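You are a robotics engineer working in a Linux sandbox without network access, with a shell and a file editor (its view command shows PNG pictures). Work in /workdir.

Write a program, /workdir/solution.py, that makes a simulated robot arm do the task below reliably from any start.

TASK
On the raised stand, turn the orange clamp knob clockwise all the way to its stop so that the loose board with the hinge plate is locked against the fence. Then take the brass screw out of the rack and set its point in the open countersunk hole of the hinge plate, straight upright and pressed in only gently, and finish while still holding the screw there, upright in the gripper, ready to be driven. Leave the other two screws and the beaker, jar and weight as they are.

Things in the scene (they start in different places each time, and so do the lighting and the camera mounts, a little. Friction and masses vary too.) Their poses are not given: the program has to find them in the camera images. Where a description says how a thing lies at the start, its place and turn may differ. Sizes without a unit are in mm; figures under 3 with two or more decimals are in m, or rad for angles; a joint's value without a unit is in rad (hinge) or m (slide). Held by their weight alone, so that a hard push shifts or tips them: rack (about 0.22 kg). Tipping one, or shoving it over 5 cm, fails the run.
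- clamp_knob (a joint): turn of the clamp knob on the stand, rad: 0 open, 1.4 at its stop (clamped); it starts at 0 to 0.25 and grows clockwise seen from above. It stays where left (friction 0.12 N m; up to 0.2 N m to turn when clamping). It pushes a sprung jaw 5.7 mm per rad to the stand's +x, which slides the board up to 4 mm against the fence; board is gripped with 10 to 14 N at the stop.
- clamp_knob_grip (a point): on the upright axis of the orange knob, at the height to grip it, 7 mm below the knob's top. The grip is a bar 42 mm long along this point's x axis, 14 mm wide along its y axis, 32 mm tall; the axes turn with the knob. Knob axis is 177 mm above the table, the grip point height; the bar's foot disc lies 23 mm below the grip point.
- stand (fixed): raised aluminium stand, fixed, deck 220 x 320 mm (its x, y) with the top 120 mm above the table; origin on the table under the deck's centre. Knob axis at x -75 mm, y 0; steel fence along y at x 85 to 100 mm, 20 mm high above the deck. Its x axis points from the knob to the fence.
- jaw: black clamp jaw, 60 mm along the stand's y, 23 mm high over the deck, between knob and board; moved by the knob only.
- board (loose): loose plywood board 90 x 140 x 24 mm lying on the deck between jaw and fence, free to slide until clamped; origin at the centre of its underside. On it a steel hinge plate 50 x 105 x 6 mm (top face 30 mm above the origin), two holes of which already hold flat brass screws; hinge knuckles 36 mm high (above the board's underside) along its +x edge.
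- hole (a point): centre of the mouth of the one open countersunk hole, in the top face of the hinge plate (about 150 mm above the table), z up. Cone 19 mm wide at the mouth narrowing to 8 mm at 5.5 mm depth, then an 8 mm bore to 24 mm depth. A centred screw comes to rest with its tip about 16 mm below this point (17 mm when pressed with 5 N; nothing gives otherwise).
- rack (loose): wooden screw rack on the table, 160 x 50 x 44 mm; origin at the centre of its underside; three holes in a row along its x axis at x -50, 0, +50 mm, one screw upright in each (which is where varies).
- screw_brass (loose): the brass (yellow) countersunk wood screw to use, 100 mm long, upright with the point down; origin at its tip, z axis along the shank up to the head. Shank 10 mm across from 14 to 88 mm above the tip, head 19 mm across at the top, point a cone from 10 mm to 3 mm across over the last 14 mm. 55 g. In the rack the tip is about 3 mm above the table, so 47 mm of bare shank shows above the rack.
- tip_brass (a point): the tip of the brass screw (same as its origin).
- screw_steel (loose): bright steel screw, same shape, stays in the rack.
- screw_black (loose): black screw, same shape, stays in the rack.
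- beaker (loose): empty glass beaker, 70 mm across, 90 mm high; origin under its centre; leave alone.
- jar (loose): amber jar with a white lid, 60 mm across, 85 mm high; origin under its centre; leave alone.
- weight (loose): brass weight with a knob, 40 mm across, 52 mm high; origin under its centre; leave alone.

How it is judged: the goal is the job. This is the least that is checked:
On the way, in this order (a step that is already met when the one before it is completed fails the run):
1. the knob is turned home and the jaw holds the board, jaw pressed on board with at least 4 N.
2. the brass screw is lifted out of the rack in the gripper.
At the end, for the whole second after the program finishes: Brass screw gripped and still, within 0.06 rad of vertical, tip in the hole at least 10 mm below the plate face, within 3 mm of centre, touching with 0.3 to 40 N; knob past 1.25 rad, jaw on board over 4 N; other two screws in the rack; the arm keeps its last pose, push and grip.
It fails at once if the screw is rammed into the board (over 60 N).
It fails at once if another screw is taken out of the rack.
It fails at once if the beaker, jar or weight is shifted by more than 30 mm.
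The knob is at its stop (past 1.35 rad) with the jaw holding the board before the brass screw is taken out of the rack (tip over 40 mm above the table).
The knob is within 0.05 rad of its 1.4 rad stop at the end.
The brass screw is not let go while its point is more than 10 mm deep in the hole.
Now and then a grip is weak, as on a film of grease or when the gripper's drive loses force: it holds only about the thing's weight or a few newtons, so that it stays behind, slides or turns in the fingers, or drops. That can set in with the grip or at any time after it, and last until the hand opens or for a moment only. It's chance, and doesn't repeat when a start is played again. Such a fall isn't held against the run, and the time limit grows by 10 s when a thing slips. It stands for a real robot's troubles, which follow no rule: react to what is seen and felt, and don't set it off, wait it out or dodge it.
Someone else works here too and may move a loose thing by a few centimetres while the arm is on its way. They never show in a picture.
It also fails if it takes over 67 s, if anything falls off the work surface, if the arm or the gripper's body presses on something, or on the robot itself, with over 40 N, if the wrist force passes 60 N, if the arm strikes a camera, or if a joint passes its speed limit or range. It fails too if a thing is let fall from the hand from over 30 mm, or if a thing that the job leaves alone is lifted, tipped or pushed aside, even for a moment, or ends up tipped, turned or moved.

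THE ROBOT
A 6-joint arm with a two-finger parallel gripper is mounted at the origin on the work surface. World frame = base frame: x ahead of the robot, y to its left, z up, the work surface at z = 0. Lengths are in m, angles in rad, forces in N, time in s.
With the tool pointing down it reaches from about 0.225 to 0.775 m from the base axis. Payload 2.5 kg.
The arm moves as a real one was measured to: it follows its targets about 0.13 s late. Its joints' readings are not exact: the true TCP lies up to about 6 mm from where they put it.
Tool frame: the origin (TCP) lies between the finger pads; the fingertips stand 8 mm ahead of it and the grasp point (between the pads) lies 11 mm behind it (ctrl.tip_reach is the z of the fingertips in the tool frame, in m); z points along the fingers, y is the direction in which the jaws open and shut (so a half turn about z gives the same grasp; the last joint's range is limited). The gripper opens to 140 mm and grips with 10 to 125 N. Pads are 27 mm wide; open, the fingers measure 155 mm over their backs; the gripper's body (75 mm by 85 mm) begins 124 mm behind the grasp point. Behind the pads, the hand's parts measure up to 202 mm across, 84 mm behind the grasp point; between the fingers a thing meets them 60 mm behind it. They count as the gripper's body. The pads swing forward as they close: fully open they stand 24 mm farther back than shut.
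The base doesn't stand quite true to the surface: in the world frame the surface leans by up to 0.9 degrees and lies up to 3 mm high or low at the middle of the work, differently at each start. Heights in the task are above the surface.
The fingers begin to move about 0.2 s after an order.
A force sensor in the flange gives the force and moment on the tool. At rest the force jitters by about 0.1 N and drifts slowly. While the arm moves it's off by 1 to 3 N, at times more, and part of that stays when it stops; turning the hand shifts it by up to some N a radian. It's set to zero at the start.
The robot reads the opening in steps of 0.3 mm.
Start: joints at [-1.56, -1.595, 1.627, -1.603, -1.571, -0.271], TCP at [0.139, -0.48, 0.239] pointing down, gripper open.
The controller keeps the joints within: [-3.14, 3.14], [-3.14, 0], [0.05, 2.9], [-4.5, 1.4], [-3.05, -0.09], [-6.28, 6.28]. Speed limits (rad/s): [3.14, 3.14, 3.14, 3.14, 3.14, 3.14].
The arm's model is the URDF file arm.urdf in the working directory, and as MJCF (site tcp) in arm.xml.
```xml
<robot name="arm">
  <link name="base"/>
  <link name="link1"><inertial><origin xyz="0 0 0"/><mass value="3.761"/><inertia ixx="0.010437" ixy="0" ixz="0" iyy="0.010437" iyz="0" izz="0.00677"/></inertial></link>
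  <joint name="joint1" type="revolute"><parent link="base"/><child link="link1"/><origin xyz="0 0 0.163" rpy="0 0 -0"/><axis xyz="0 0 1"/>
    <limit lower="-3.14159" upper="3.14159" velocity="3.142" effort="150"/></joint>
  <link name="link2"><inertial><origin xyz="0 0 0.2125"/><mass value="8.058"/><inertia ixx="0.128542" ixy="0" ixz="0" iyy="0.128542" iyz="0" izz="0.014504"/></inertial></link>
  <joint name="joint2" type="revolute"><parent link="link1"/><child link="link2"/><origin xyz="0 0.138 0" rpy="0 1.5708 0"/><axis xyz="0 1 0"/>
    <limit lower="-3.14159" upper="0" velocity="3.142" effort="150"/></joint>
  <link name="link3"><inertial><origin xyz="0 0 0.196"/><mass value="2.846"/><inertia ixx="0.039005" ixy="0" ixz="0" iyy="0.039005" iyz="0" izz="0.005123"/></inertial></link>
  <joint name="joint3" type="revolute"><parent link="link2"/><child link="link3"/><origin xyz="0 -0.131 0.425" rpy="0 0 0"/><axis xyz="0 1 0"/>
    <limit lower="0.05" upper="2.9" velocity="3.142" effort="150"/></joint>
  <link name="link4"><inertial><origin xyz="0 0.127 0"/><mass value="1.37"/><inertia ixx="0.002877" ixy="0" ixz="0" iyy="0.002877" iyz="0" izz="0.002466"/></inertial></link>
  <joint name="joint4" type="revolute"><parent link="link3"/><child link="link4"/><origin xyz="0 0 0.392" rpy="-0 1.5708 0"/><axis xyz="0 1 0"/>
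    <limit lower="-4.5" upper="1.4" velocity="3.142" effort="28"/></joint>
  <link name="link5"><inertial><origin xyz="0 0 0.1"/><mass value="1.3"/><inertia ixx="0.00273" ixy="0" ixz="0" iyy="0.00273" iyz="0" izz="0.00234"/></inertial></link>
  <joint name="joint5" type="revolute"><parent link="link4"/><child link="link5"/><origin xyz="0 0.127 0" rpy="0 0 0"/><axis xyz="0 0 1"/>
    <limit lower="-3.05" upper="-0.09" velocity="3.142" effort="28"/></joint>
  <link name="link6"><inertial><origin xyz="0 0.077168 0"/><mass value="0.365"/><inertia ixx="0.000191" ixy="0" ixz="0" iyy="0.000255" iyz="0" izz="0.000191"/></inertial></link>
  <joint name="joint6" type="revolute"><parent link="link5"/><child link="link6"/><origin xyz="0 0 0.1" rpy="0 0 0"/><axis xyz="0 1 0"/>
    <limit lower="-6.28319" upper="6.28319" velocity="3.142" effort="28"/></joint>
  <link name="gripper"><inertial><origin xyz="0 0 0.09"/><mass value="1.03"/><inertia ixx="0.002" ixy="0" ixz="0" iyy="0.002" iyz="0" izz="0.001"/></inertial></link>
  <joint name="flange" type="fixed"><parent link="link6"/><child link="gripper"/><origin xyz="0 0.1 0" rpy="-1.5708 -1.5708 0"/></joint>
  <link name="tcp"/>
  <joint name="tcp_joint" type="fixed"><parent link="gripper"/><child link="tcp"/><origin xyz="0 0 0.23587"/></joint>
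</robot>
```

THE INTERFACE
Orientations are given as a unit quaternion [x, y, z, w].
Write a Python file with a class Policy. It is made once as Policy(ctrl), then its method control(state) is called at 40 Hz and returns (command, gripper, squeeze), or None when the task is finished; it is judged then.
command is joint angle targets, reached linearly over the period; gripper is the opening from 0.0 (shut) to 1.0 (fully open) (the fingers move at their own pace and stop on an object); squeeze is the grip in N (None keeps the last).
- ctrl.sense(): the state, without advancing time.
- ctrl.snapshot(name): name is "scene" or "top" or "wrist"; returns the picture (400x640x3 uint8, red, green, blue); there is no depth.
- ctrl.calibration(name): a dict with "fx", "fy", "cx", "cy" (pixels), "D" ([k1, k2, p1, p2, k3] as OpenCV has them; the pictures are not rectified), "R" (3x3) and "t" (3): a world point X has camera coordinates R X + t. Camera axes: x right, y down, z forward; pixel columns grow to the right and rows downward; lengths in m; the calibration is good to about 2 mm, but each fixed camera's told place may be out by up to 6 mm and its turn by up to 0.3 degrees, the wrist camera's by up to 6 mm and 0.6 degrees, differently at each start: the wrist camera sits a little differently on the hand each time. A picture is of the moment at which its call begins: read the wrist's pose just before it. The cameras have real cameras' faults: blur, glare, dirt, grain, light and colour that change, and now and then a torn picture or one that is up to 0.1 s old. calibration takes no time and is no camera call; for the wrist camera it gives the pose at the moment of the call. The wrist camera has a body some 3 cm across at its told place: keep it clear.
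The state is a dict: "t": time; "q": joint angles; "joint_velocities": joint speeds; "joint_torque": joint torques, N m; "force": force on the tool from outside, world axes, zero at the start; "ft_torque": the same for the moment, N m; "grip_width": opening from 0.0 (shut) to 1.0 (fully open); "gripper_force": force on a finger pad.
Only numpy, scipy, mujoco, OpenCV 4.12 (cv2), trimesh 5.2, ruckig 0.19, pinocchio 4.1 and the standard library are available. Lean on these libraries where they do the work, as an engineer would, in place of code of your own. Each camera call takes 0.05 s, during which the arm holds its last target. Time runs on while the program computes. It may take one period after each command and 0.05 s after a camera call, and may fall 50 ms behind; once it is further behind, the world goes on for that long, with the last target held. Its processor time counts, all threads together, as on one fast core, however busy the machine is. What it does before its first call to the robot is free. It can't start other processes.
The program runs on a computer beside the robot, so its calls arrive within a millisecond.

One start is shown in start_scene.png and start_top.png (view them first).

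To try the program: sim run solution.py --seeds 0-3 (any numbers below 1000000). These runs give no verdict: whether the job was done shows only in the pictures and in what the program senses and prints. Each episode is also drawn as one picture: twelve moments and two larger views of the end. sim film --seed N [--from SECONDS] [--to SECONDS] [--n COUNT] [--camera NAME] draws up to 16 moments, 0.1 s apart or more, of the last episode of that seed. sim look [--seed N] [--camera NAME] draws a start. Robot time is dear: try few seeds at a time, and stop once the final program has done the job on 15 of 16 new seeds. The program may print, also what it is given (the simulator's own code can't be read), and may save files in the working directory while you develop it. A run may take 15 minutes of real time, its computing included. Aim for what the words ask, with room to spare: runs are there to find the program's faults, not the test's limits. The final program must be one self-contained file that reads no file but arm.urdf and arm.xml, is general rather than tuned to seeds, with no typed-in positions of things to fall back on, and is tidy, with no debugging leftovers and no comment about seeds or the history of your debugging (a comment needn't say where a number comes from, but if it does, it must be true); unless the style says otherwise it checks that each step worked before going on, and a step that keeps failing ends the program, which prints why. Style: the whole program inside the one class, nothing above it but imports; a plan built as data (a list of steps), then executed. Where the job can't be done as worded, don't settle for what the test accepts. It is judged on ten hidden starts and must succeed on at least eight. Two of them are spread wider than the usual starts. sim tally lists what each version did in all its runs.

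```bash
cd /workdir; ls -la; cat arm.xml; sim --help; nproc; which python python3
```

View /workdir/start_scene.png

View /workdir/start_top.png

```text
total 636
drwxr-xr-x  3 agent agent   4096 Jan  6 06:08 .
drwxr-xr-x 23 root  root    4096 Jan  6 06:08 ..
-rw-r--r--  1 agent agent   2854 Jan  1  1970 arm.urdf
-rw-r--r--  1 agent agent   1910 Jan  1  1970 arm.xml
drwxr-xr-x  2 agent agent   4096 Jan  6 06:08 pics
-rw-r--r--  1 agent agent 339132 Jan  1  1970 start_scene.png
-rw-r--r--  1 agent agent 288353 Jan  1  1970 start_top.png
<mujoco model="arm">
  <compiler angle="radian" eulerseq="XYZ"/>
  <worldbody>
    <body name="link1" pos="0 0 0.163" euler="0 0 -0">
      <joint name="joint1" axis="0 0 1" range="-3.14159 3.14159" armature="2.92"/>
      <inertial pos="0 0 0" mass="3.761" fullinertia="0.010437 0.010437 0.00677 0 0 0"/>
      <body name="link2" pos="0 0.138 0" euler="0 1.5708 0">
        <joint name="joint2" axis="0 1 0" range="-3.14159 0" armature="2.93"/>
        <inertial pos="0 0 0.2125" mass="8.058" fullinertia="0.128542 0.128542 0.014504 0 0 0"/>
        <body name="link3" pos="0 -0.131 0.425" euler="0 0 0">
          <joint name="joint3" axis="0 1 0" range="0.05 2.9" armature="2.59"/>
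          <inertial pos="0 0 0.196" mass="2.846" fullinertia="0.039005 0.039005 0.005123 0 0 0"/>
          <body name="link4" pos="0 0 0.392" euler="-0 1.5708 0">
            <joint name="joint4" axis="0 1 0" range="-4.5 1.4" armature="0.304"/>
            <inertial pos="0 0.127 0" mass="1.37" fullinertia="0.002877 0.002877 0.002466 0 0 0"/>
            <body name="link5" pos="0 0.127 0" euler="0 0 0">
              <joint name="joint5" axis="0 0 1" range="-3.05 -0.09" armature="0.299"/>
              <inertial pos="0 0 0.1" mass="1.3" fullinertia="0.00273 0.00273 0.00234 0 0 0"/>
              <body name="link6" pos="0 0 0.1" euler="0 0 0">
                <joint name="joint6" axis="0 1 0" range="-6.28319 6.28319" armature="0.292"/>
                <inertial pos="0 0.077168 0" mass="0.365" fullinertia="0.000191 0.000255 0.000191 0 0 0"/>
                <body name="gripper" pos="0 0.1 0" euler="-1.5708 -1.5708 0">
                  <inertial pos="0 0 0.090" mass="1.03" diaginertia="0.002 0.002 0.001"/>
                  <site name="tcp" pos="0 0 0.23587"/>
                </body>
              </body>
            </body>
          </body>
        </body>
      </body>
    </body>
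  </worldbody>
</mujoco>usage: sim [-h] {run,look,film,tally} ...

positional arguments:
  {run,look,film,tally}

options:
  -h, --help            show this help message and exit
4
/bin/python
/bin/python3
```

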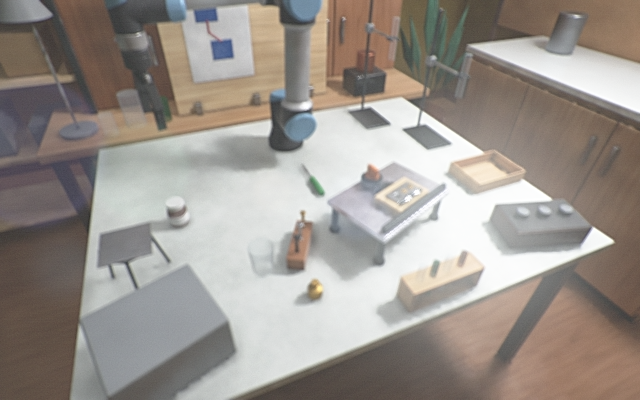

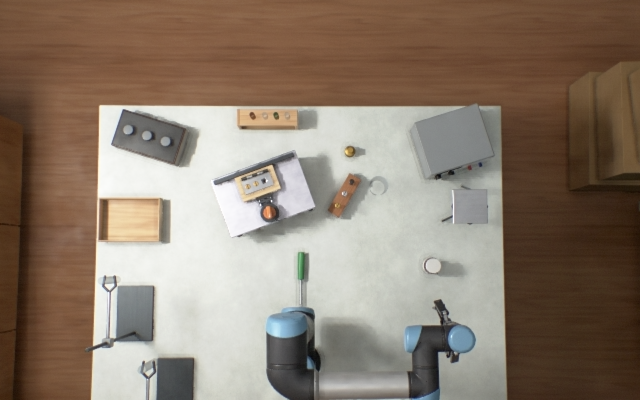

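```bash
cd /workdir; for c in run look film tally; do sim $c --help; done; ls pics; sim tally; python -c "import cv2,mujoco,pinocchio,ruckig,scipy;print(mujoco.__version__,scipy.__version__)"; python -c "import matplotlib"
```

```bash
cd /workdir; for s in 0 1 2 3 4 5 6 7; do sim look --seed $s --camera top; done; sim look --seed 0 --camera wrist; ls pics
```

```text
usage: sim run [-h] [--seeds SEEDS] [--film] program

positional arguments:
  program

options:
  -h, --help     show this help message and exit
  --seeds SEEDS
  --film
usage: sim look [-h] [--seed SEED] [--camera CAMERA]

options:
  -h, --help       show this help message and exit
  --seed SEED
  --camera CAMERA
usage: sim film [-h] [--seed SEED] [--from START] [--to STOP] [--n N]
                [--camera CAMERA]

options:
  -h, --help       show this help message and exit
  --seed SEED
  --from START
  --to STOP
  --n N
  --camera CAMERA
usage: sim tally [-h] [program]

positional arguments:
  program

options:
  -h, --help  show this help message and exit
no runs yet
3.10.0 1.16.1
Traceback (most recent call last):
  File "<string>", line 1, in <module>
    import matplotlib
ModuleNotFoundError: No module named 'matplotlib'
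```

```text
picture: /workdir/pics/look_1.png
picture: /workdir/pics/look_2.png
picture: /workdir/pics/look_3.png
picture: /workdir/pics/look_4.png
picture: /workdir/pics/look_5.png
picture: /workdir/pics/look_6.png
picture: /workdir/pics/look_7.png
picture: /workdir/pics/look_8.png
picture: /workdir/pics/look_9.png
look_1.png
look_2.png
look_3.png
look_4.png
look_5.png
look_6.png
look_7.png
look_8.png
look_9.png
```

```bash
cd /workdir; python -c "
import cv2,numpy as np
I=[cv2.imread(f'pics/look_{i}.png') for i in range(1,10)]
print([i.shape for i in I])
cv2.imwrite('m.png',np.vstack([np.hstack(I[k*3:k*3+3]) for k in range(3)]))"
```

View /workdir/m.png

```text
[(400, 640, 3), (400, 640, 3), (400, 640, 3), (400, 640, 3), (400, 640, 3), (400, 640, 3), (400, 640, 3), (400, 640, 3), (400, 640, 3)]
```

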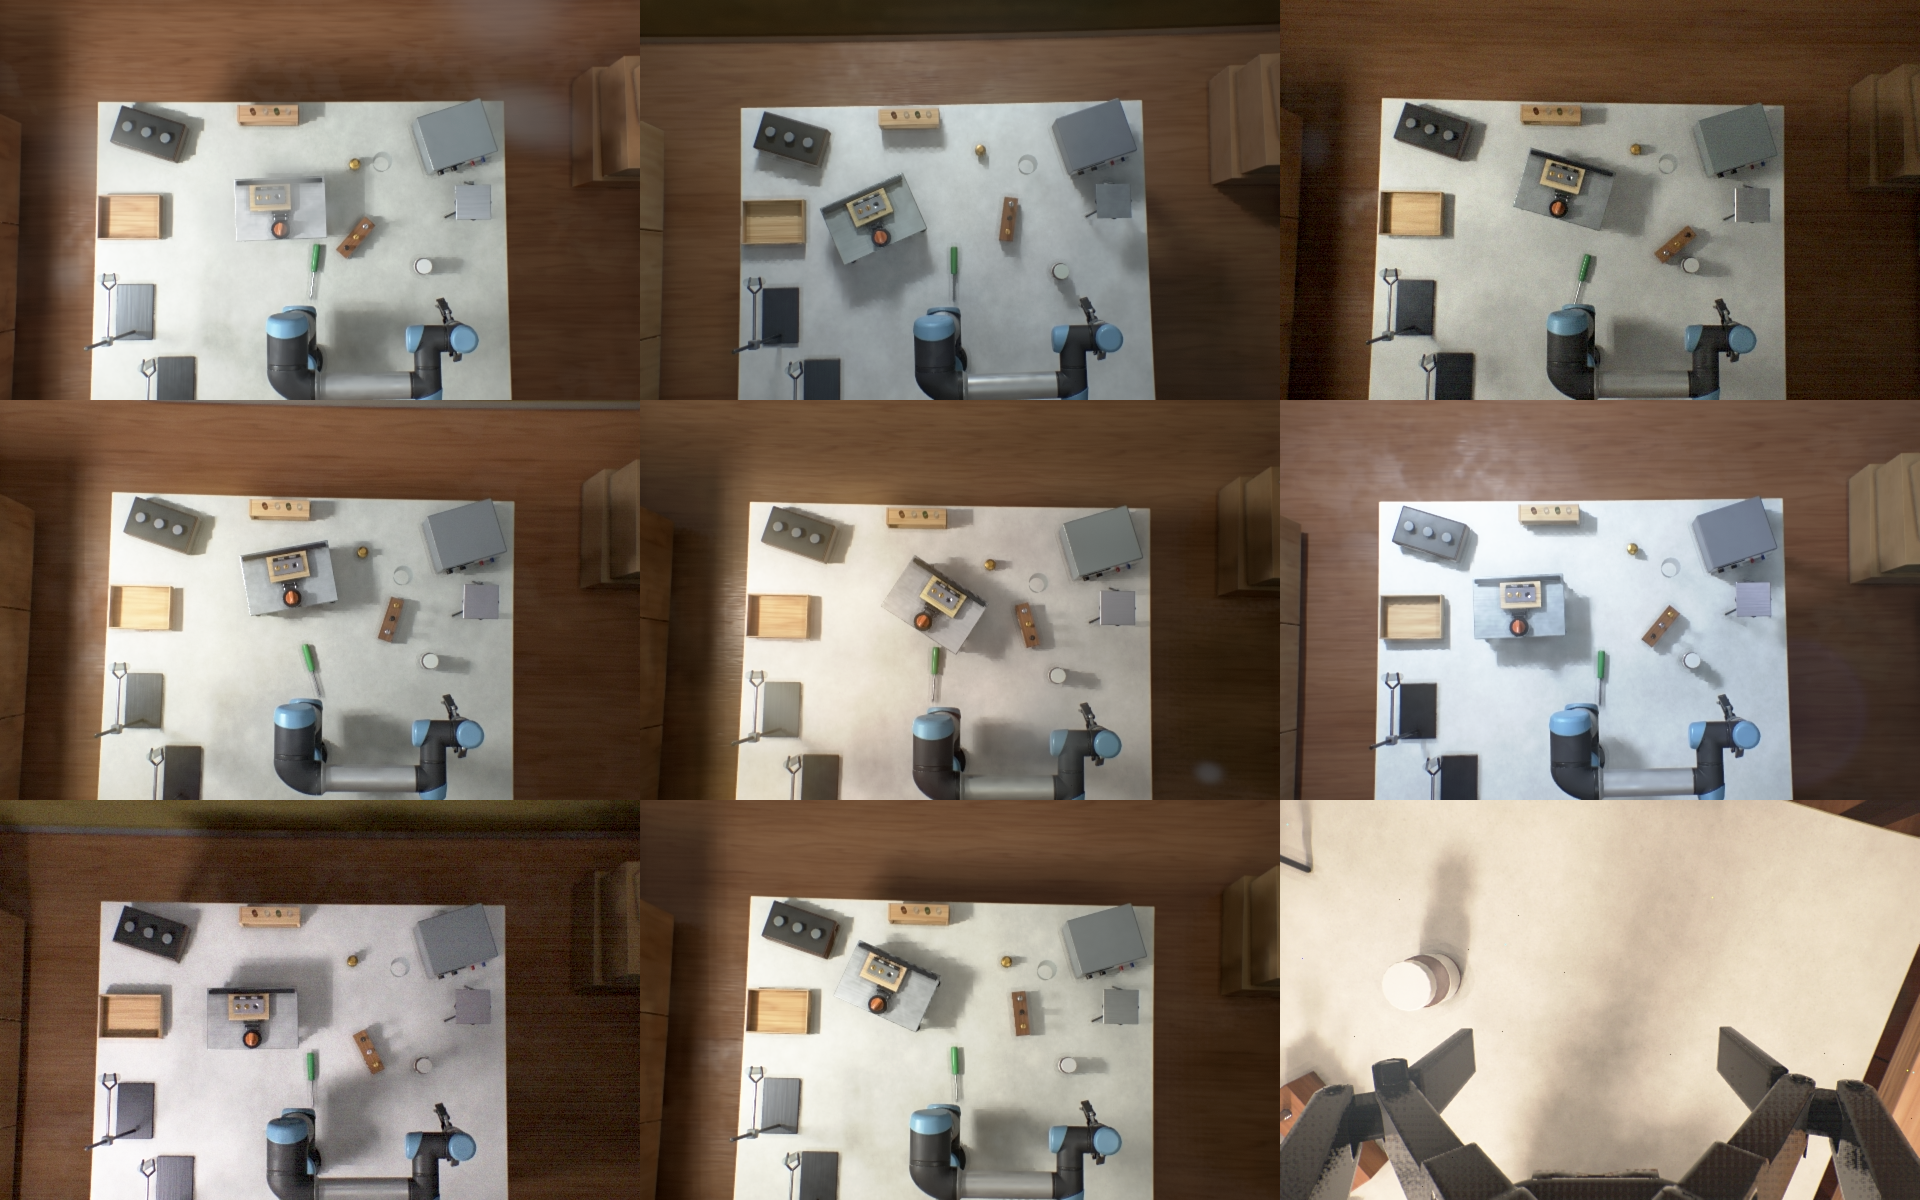

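```bash
cd /workdir; mkdir -p dev data; cat > dev/p0.py <<'E'
import numpy as np, mujoco, pickle, time, os
class Policy:
    def __init__(s,ctrl):
        s.c=ctrl
        np.set_printoptions(precision=4,suppress=True)
        print([a for a in dir(ctrl) if not a.startswith('_')],ctrl.tip_reach, os.getcwd())
        st=ctrl.sense();print(st)
        m=mujoco.MjModel.from_xml_path('arm.xml');d=mujoco.MjData(m);d.qpos[:]=st['q'];mujoco.mj_kinematics(m,d)
        p=d.site_xpos[0];R=d.site_xmat[0].reshape(3,3);print(p,R)
        for n in ('scene','top','wrist'):
            c=ctrl.calibration(n);print(n,c)
            Rc=np.array(c['R']);t=np.array(c['t']);print('pos',-Rc.T@t)
        print('cam in tool',R.T@(-Rc.T@t-p),R.T@Rc.T)
        pickle.dump({n:(ctrl.snapshot(n),ctrl.calibration(n)) for n in ('scene','top','wrist')},open('data/p0.pkl','wb'))
    def control(s,st):
        print(st['t']);return None
E
sim run dev/p0.py --seeds 0
```

```bash
cd /workdir; python -c "
import cv2,numpy as np
I=[cv2.resize(cv2.imread(f'pics/look_{i}.png')[130:290,170:440],None,fx=3.5,fy=3.5,interpolation=cv2.INTER_CUBIC) for i in (1,2,3,6)]
cv2.imwrite('m.png',np.vstack([np.hstack(I[k*2:k*2+2]) for k in range(2)]))"
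```

View /workdir/m.png

```text
seed 0: ran (1.45 s)
  peaks (forces smoothed over 0.04 s; joint_speed as a share of its limit): {'wrist_N': 0.02, 'joint_speed': 0.0}
  printed:
    ['IKError', 'calibration', 'sense', 'snapshot', 'tip_reach'] 0.008 /workdir
    {'t': 0.0, 'q': array([-1.5603, -1.5945,  1.6272, -1.6035, -1.5708, -0.2714]), 'joint_velocities': array([ 0.0007, -0.0006, -0.0035, -0.0001, -0.0027, -0.    ]), 'joint_torque': array([ -0.0851, -21.8875, -23.7274,  -2.712 ,  -0.0037,   0.0203]), 'force': array([0., 0., 0.]), 'ft_torque': array([-0.0001, -0.0011,  0.0006]), 'gripper_force': 0.0, 'grip_width': 0.9988571428571429}
    [ 0.139  -0.4803  0.2392] [[ 0.2781 -0.9605 -0.    ]
     [-0.9605 -0.2781  0.0001]
     [-0.0001 -0.     -1.    ]]
    scene {'fx': 361.48333333333335, 'fy': 361.06666666666666, 'cx': 319.04166666666663, 'cy': 198.56666666666666, 'D': array([-0.0547,  0.0615,  0.0004,  0.0008, -0.0205]), 'R': array([[ 0.3947,  0.9187,  0.0118],
           [ 0.5776, -0.2381, -0.7808],
           [-0.7146,  0.315 , -0.6246]]), 't': array([-0.1329, -0.2324,  1.5653])}
    pos [ 1.3052 -0.4264  0.7978]
    top {'fx': 707.3, 'fy': 707.3, 'cx': 329.0, 'cy': 208.4, 'D': array([0.0956, 0.    , 0.    , 0.    , 0.    ]), 'R': array([[-0.0074, -0.9999, -0.0083],
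           [-0.9971,  0.008 , -0.0754],
           [ 0.0755,  0.0077, -0.9971]]), 't': array([-0.0942,  0.553 ,  2.5695])}
    pos [ 0.3567 -0.1183  2.603 ]
    wrist {'fx': 363.64444444444445, 'fy': 364.72222222222223, 'cx': 319.5, 'cy': 199.5, 'D': array([-0.0778,  0.055 ,  0.    ,  0.    ,  0.    ]), 'R': array([[-0.9604, -0.2788,  0.0005],
           [-0.2732,  0.9413,  0.1985],
           [-0.0558,  0.1905, -0.9801]]), 't': array([-0.0046,  0.4649,  0.5586])}
    pos [ 0.1537 -0.5452  0.4552]
    cam in tool [ 0.0665  0.0039 -0.216 ] [[ 0.0007 -0.9801 -0.1984]
     [ 1.      0.0006  0.0006]
     [-0.0005 -0.1984  0.9801]]
    0.15
1 run
```

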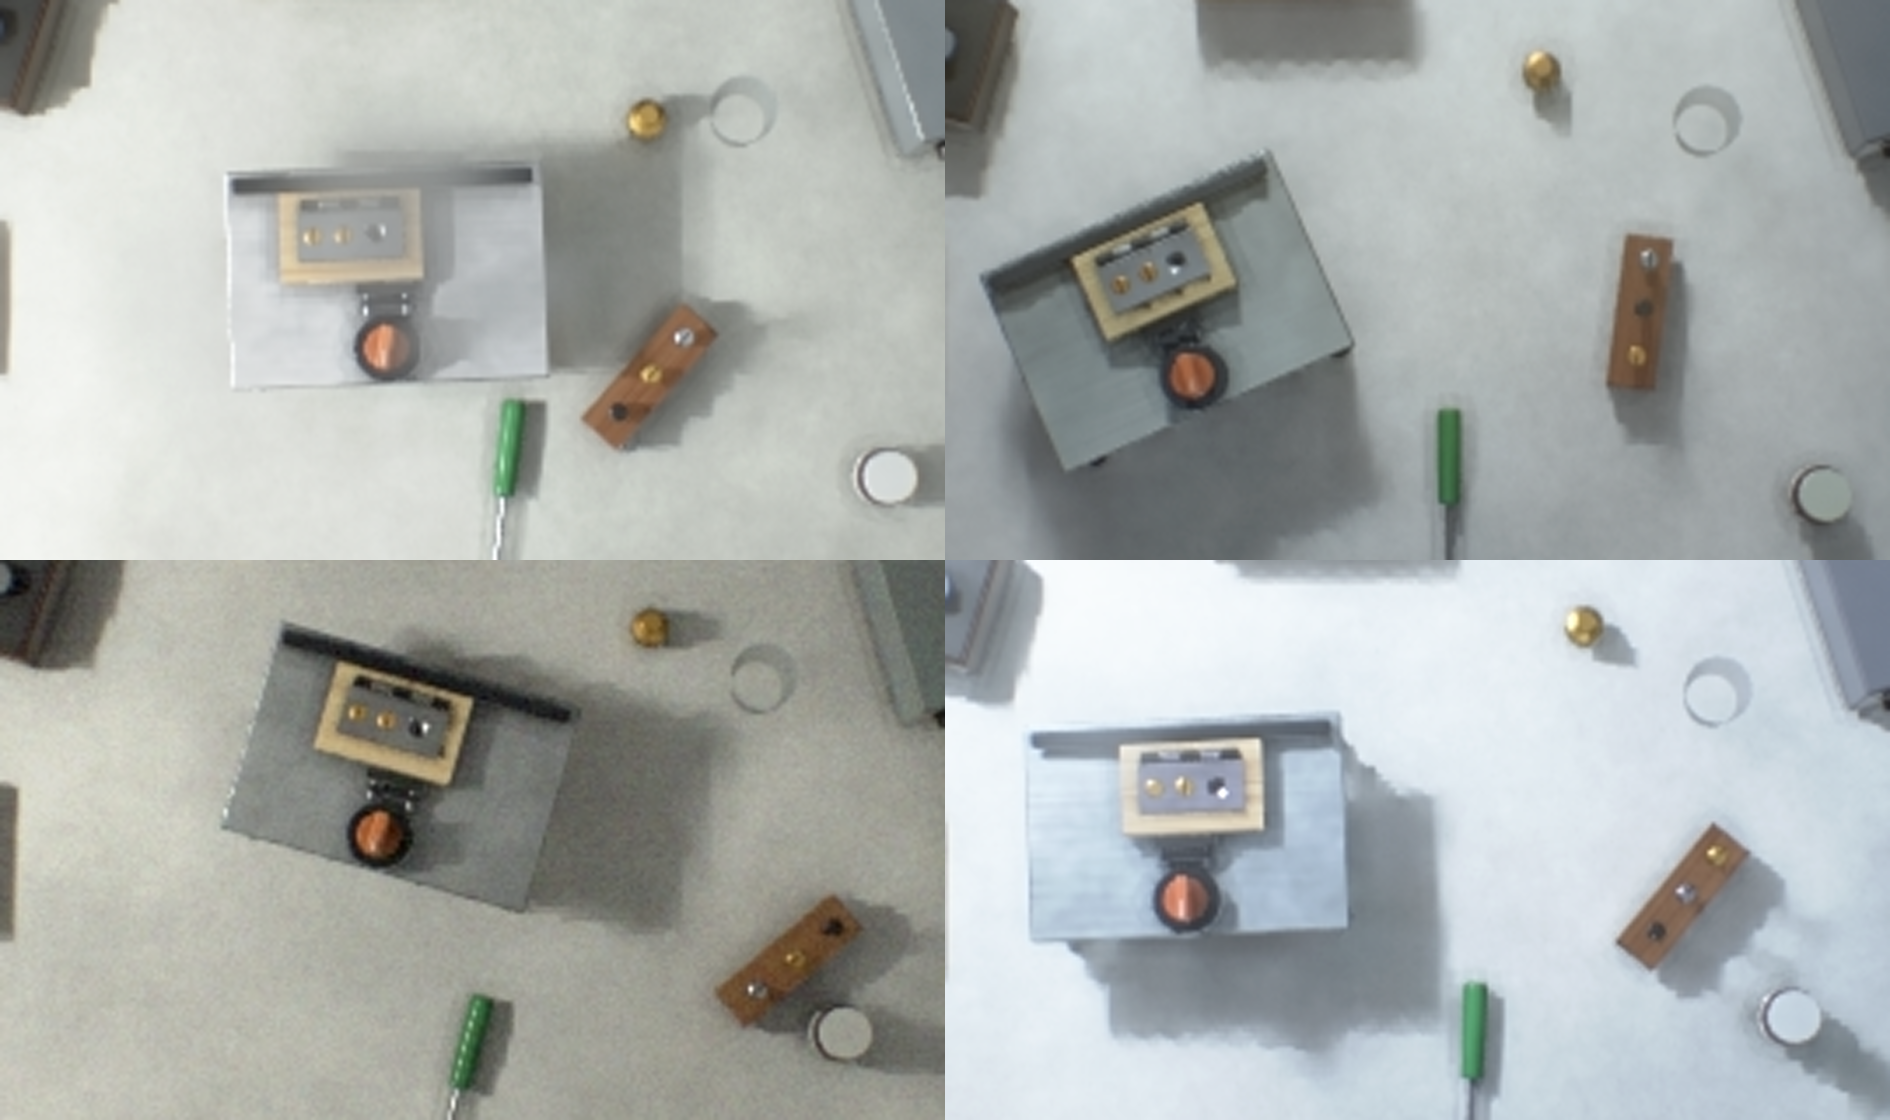

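```bash
cd /workdir; mkdir -p data/top; for i in 1 2 3 4 5 6 7 8; do cp pics/look_$i.png data/top/$((i-1)).png; done
for s in $(seq 8 35); do f=$(sim look --seed $s --camera top | sed 's/picture: //'); cp $f data/top/$s.png; done
cat > dev/top.py <<'E'
import cv2,numpy as np,pickle
cal=pickle.load(open('data/p0.pkl','rb'))['top'][1]
def plan(img,c,z,x0=0.1,x1=0.9,y0=-0.6,y1=0.6,r=0.003):
    X,Y=np.meshgrid(np.arange(x0,x1,r),np.arange(y0,y1,r),indexing='ij')
    P=np.stack([X,Y,X*0+z],-1).reshape(-1,3)
    K=np.array([[c['fx'],0,c['cx']],[0,c['fy'],c['cy']],[0,0,1]])
    uv=cv2.projectPoints(P,cv2.Rodrigues(c['R'])[0],c['t'],K,c['D'])[0].reshape(*X.shape,2).astype('f')
    return cv2.remap(img,uv,None,cv2.INTER_LINEAR)
I=[plan(cv2.imread(f'data/top/{s}.png'),cal,0.05)[::-1,::-1] for s in range(8,36)]
I=[cv2.resize(i,None,fx=1.1,fy=1.1) for i in I]
cv2.imwrite('m.png',np.vstack([np.hstack(I[k*4:k*4+4]) for k in range(7)]))
E
python dev/top.py
```

View /workdir/m.png

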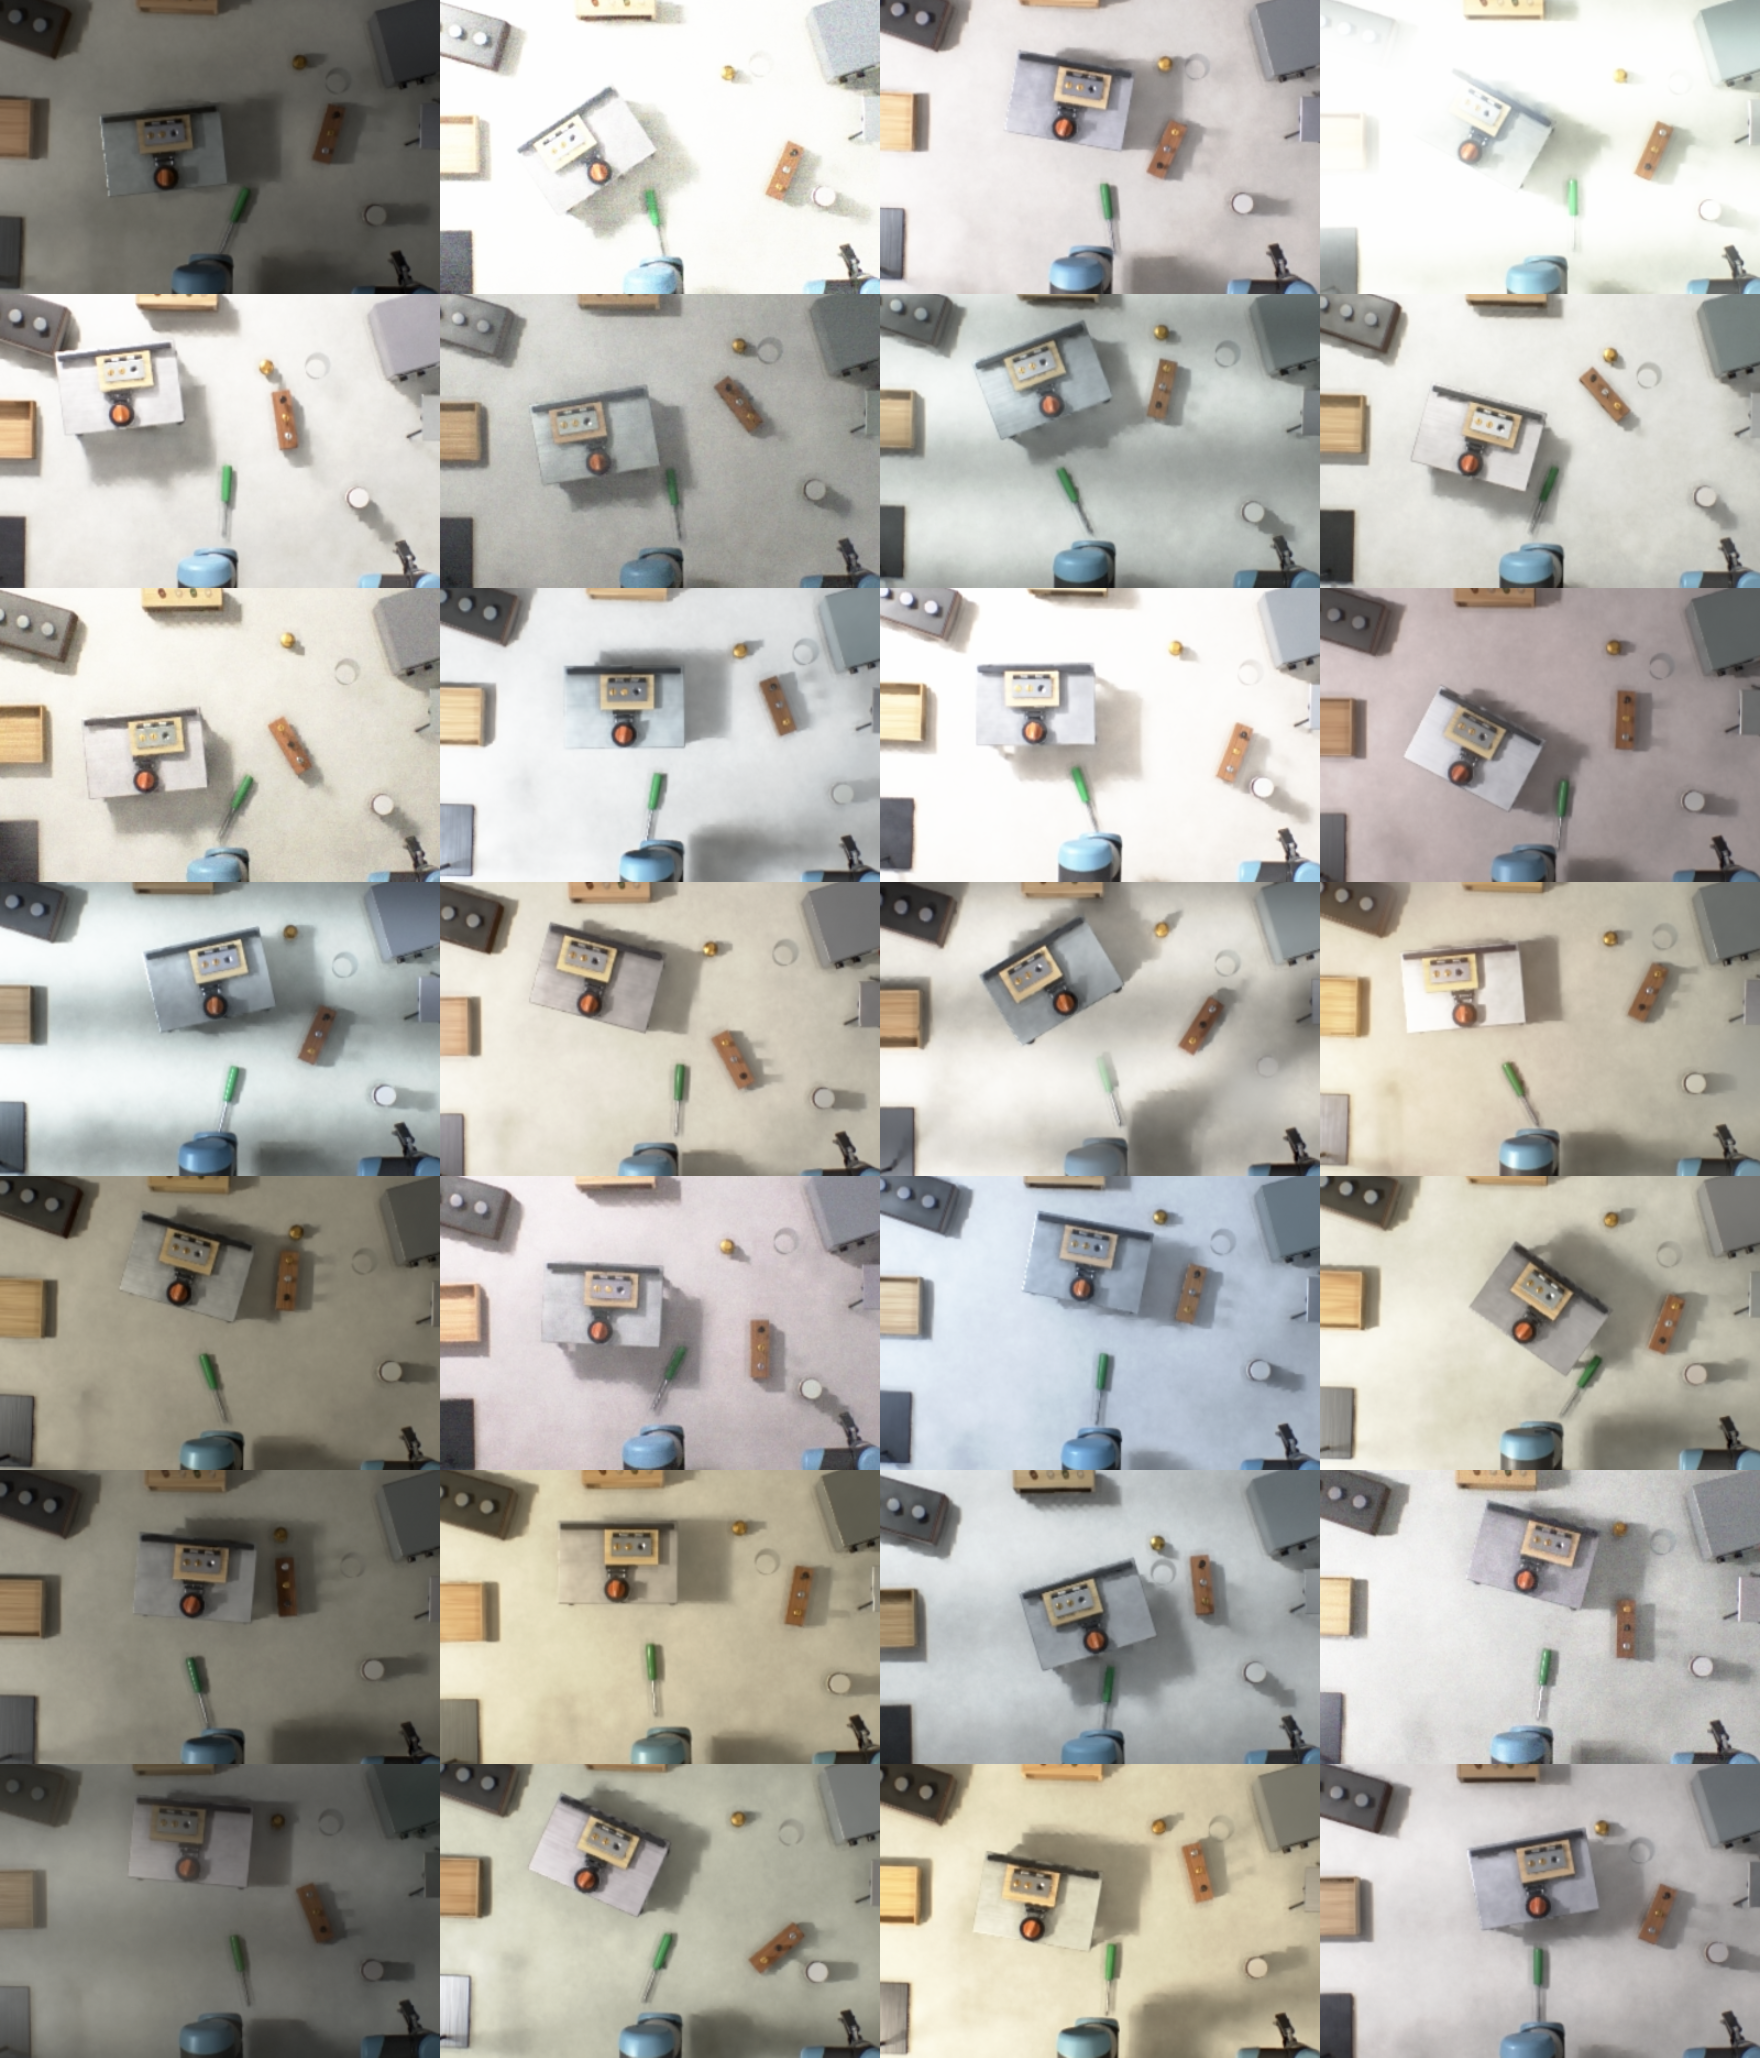

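```bash
cd /workdir; cat > dev/top.py <<'E'
import cv2,numpy as np,pickle,time
cv2.setNumThreads(1)
cal=pickle.load(open('data/p0.pkl','rb'))['top'][1]
r=0.004
def plan(img,c,z,x0=0.0,x1=0.86,y0=-0.7,y1=0.7):
    X,Y=np.meshgrid(np.arange(x0,x1,r),np.arange(y0,y1,r),indexing='ij')
    P=np.stack([X,Y,X*0+z],-1).reshape(-1,3)
    K=np.array([[c['fx'],0,c['cx']],[0,c['fy'],c['cy']],[0,0,1]])
    uv=cv2.projectPoints(P,cv2.Rodrigues(c['R'])[0],c['t'],K,c['D'])[0].reshape(*X.shape,2).astype('f')
    return cv2.remap(img,uv,None,cv2.INTER_LINEAR)
def feats(p):
    L=np.log(p.astype('f')+8)
    return L[...,0]-L[...,1],L[...,0]-L[...,2],L.mean(-1)
def grid(h,a):
    n=int(h/r);u=np.arange(-n,n+1)*r;X,Y=np.meshgrid(u,u,indexing='ij')
    return X*np.cos(a)+Y*np.sin(a),-X*np.sin(a)+Y*np.cos(a)
def soft(d):return np.clip(d/r+.5,0,1)
def box(x,y,a,b):return soft(a-abs(x))*soft(b-abs(y))
def ncc(f,T,W,floor):
    W=(W/W.sum()).astype('f');T=T-(T*W).sum();T=(T/np.sqrt((T*T*W).sum())).astype('f')
    m=cv2.filter2D(f,-1,W);v=cv2.filter2D(f*f,-1,W)-m*m
    return cv2.filter2D(f,-1,T*W)/np.sqrt(np.maximum(v,0)+floor**2)
def two(S):
    i=np.unravel_index(S.argmax(),S.shape);S2=S.copy();S2[...,max(0,i[-2]-20):i[-2]+20,max(0,i[-1]-20):i[-1]+20]=0
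    return [int(k) for k in i],round(float(S[i]),2),round(float(S2.max()),2)
for s in range(36):
    im=cv2.imread(f'data/top/{s}.png')[...,::-1]
    red,warm,lum=feats(plan(im,cal,0.15));t=time.time()
    x,y=grid(.05,0);d=np.hypot(x,y)
    k=ncc(red,soft(.021-d),soft(.045-d),.03)
    k2=ncc(lum,-soft(.032-d),soft(.045-d),.05)
    A=np.arange(0,np.pi,np.pi/18)
    R=np.array([ncc(red,box(*grid(.115,a),.08,.025),box(*grid(.115,a),.1,.045),.03) for a in A])
    B=np.array([ncc(warm,box(*grid(.105,a),.045,.07)-box(*grid(.105,a),.027,.052),box(*grid(.105,a),.057,.082),.03) for a in A])
    print(s,two(k),two(k+.5*k2),two(R),two(B),round(time.time()-t,2))
E
python dev/top.py
```

```text
0 ([118, 194], 0.88, 0.86) ([118, 194], 1.11, 1.08) ([14, 110, 128], 0.9, 0.75) ([0, 146, 202], 0.63, 0.44) 2.26
1 ([112, 228], 0.88, 0.81) ([186, 140], 1.05, 1.03) ([17, 126, 116], 0.89, 0.67) ([2, 138, 237], 0.66, 0.48) 2.3
2 ([187, 127], 0.88, 0.81) ([187, 127], 1.15, 1.04) ([13, 104, 93], 0.91, 0.73) ([16, 165, 191], 0.64, 0.51) 2.36
3 ([185, 121], 0.88, 0.8) ([185, 121], 1.2, 1.0) ([16, 126, 97], 0.9, 0.73) ([1, 174, 186], 0.71, 0.44) 2.31
4 ([174, 131], 0.85, 0.82) ([174, 131], 1.13, 1.1) ([2, 121, 100], 0.86, 0.73) ([15, 147, 172], 0.61, 0.44) 2.41
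5 ([121, 230], 0.89, 0.77) ([120, 229], 1.05, 1.02) ([14, 120, 106], 0.89, 0.6) ([0, 149, 227], 0.7, 0.44) 2.34
6 ([177, 130], 0.83, 0.75) ([178, 129], 1.12, 0.99) ([3, 98, 117], 0.87, 0.79) ([0, 139, 220], 0.73, 0.5) 2.32
7 ([176, 117], 0.85, 0.83) ([176, 117], 1.14, 1.08) ([1, 131, 106], 0.86, 0.77) ([16, 169, 225], 0.64, 0.5) 2.37
8 ([179, 121], 0.88, 0.79) ([179, 121], 1.17, 1.07) ([16, 132, 102], 0.89, 0.66) ([1, 133, 210], 0.63, 0.53) 2.39
9 ([107, 213], 0.72, 0.71) ([171, 128], 0.98, 0.95) ([16, 107, 92], 0.85, 0.52) ([9, 125, 349], 0.56, 0.52) 2.33
10 ([177, 131], 0.85, 0.83) ([136, 197], 1.08, 1.05) ([16, 121, 130], 0.86, 0.7) ([17, 163, 185], 0.73, 0.5) 2.37
11 ([120, 220], 0.84, 0.54) ([120, 219], 1.06, 0.76) ([16, 121, 99], 0.85, 0.84) ([15, 148, 213], 0.49, 0.48) 2.36
12 ([171, 142], 0.8, 0.78) ([170, 142], 1.05, 1.0) ([1, 137, 131], 0.91, 0.74) ([1, 170, 236], 0.56, 0.5) 2.32
13 ([109, 215], 0.9, 0.83) ([185, 121], 1.11, 1.05) ([4, 147, 122], 0.87, 0.6) ([1, 136, 227], 0.72, 0.44) 2.31
14 ([147, 206], 0.9, 0.86) ([194, 133], 1.13, 1.03) ([17, 157, 133], 0.87, 0.56) ([2, 173, 216], 0.71, 0.4) 2.29
15 ([108, 220], 0.88, 0.81) ([108, 219], 1.1, 1.08) ([4, 153, 131], 0.9, 0.78) ([16, 134, 205], 0.7, 0.52) 2.3
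16 ([93, 223], 0.84, 0.74) ([93, 222], 1.04, 1.0) ([3, 116, 127], 0.91, 0.8) ([1, 123, 215], 0.61, 0.57) 2.29
17 ([178, 121], 0.87, 0.84) ([178, 121], 1.15, 1.12) ([2, 142, 96], 0.88, 0.79) ([0, 152, 195], 0.7, 0.49) 2.29
18 ([125, 216], 0.76, 0.75) ([179, 122], 1.01, 0.94) ([16, 111, 85], 0.88, 0.77) ([0, 155, 218], 0.57, 0.47) 2.29
19 ([98, 226], 0.88, 0.86) ([98, 226], 1.18, 1.15) ([0, 133, 117], 0.87, 0.78) ([15, 125, 216], 0.72, 0.42) 2.33
20 ([139, 177], 0.87, 0.86) ([186, 127], 1.14, 1.08) ([16, 119, 110], 0.88, 0.56) ([1, 168, 174], 0.73, 0.4) 2.33
21 ([140, 220], 0.83, 0.81) ([175, 140], 1.08, 1.06) ([3, 103, 125], 0.91, 0.67) ([17, 170, 221], 0.62, 0.48) 2.34
22 ([188, 133], 0.86, 0.81) ([188, 133], 1.1, 1.05) ([15, 125, 107], 0.9, 0.74) ([3, 160, 220], 0.68, 0.44) 2.33
23 ([182, 127], 0.85, 0.76) ([182, 127], 1.16, 1.05) ([15, 147, 102], 0.87, 0.73) ([1, 161, 232], 0.59, 0.57) 2.29
24 ([182, 123], 0.85, 0.79) ([182, 123], 1.09, 1.07) ([0, 151, 129], 0.87, 0.77) ([16, 171, 193], 0.67, 0.51) 2.29
25 ([118, 214], 0.89, 0.78) ([118, 213], 1.09, 1.03) ([0, 106, 108], 0.89, 0.78) ([0, 145, 205], 0.68, 0.48) 2.32
26 ([146, 186], 0.89, 0.84) ([192, 134], 1.11, 1.09) ([17, 142, 114], 0.87, 0.72) ([17, 174, 181], 0.77, 0.48) 2.36
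27 ([191, 127], 0.88, 0.83) ([191, 126], 1.16, 1.06) ([16, 123, 90], 0.89, 0.79) ([14, 144, 172], 0.66, 0.43) 2.35
28 ([177, 134], 0.86, 0.83) ([177, 134], 1.19, 1.1) ([0, 143, 130], 0.87, 0.81) ([0, 159, 186], 0.71, 0.41) 2.29
29 ([181, 121], 0.87, 0.84) ([182, 121], 1.17, 1.11) ([17, 137, 82], 0.9, 0.81) ([0, 170, 192], 0.6, 0.5) 2.31
30 ([107, 177], 0.84, 0.8) ([171, 135], 1.06, 1.03) ([1, 144, 106], 0.88, 0.57) ([2, 133, 192], 0.71, 0.55) 2.36
31 ([181, 121], 0.88, 0.84) ([180, 121], 1.14, 1.06) ([0, 116, 117], 0.89, 0.75) ([16, 172, 166], 0.7, 0.48) 2.32
32 ([152, 195], 0.87, 0.87) ([182, 136], 1.21, 1.1) ([2, 122, 111], 0.91, 0.53) ([17, 181, 201], 0.69, 0.45) 2.31
33 ([183, 122], 0.89, 0.86) ([183, 122], 1.17, 1.1) ([13, 99, 97], 0.92, 0.65) ([16, 169, 207], 0.64, 0.52) 2.34
34 ([178, 135], 0.89, 0.78) ([178, 134], 1.18, 1.08) ([1, 148, 109], 0.87, 0.78) ([17, 141, 218], 0.63, 0.58) 2.29
35 ([178, 133], 0.85, 0.84) ([178, 132], 1.09, 1.05) ([16, 121, 96], 0.89, 0.78) ([1, 157, 170], 0.73, 0.48) 2.29
```

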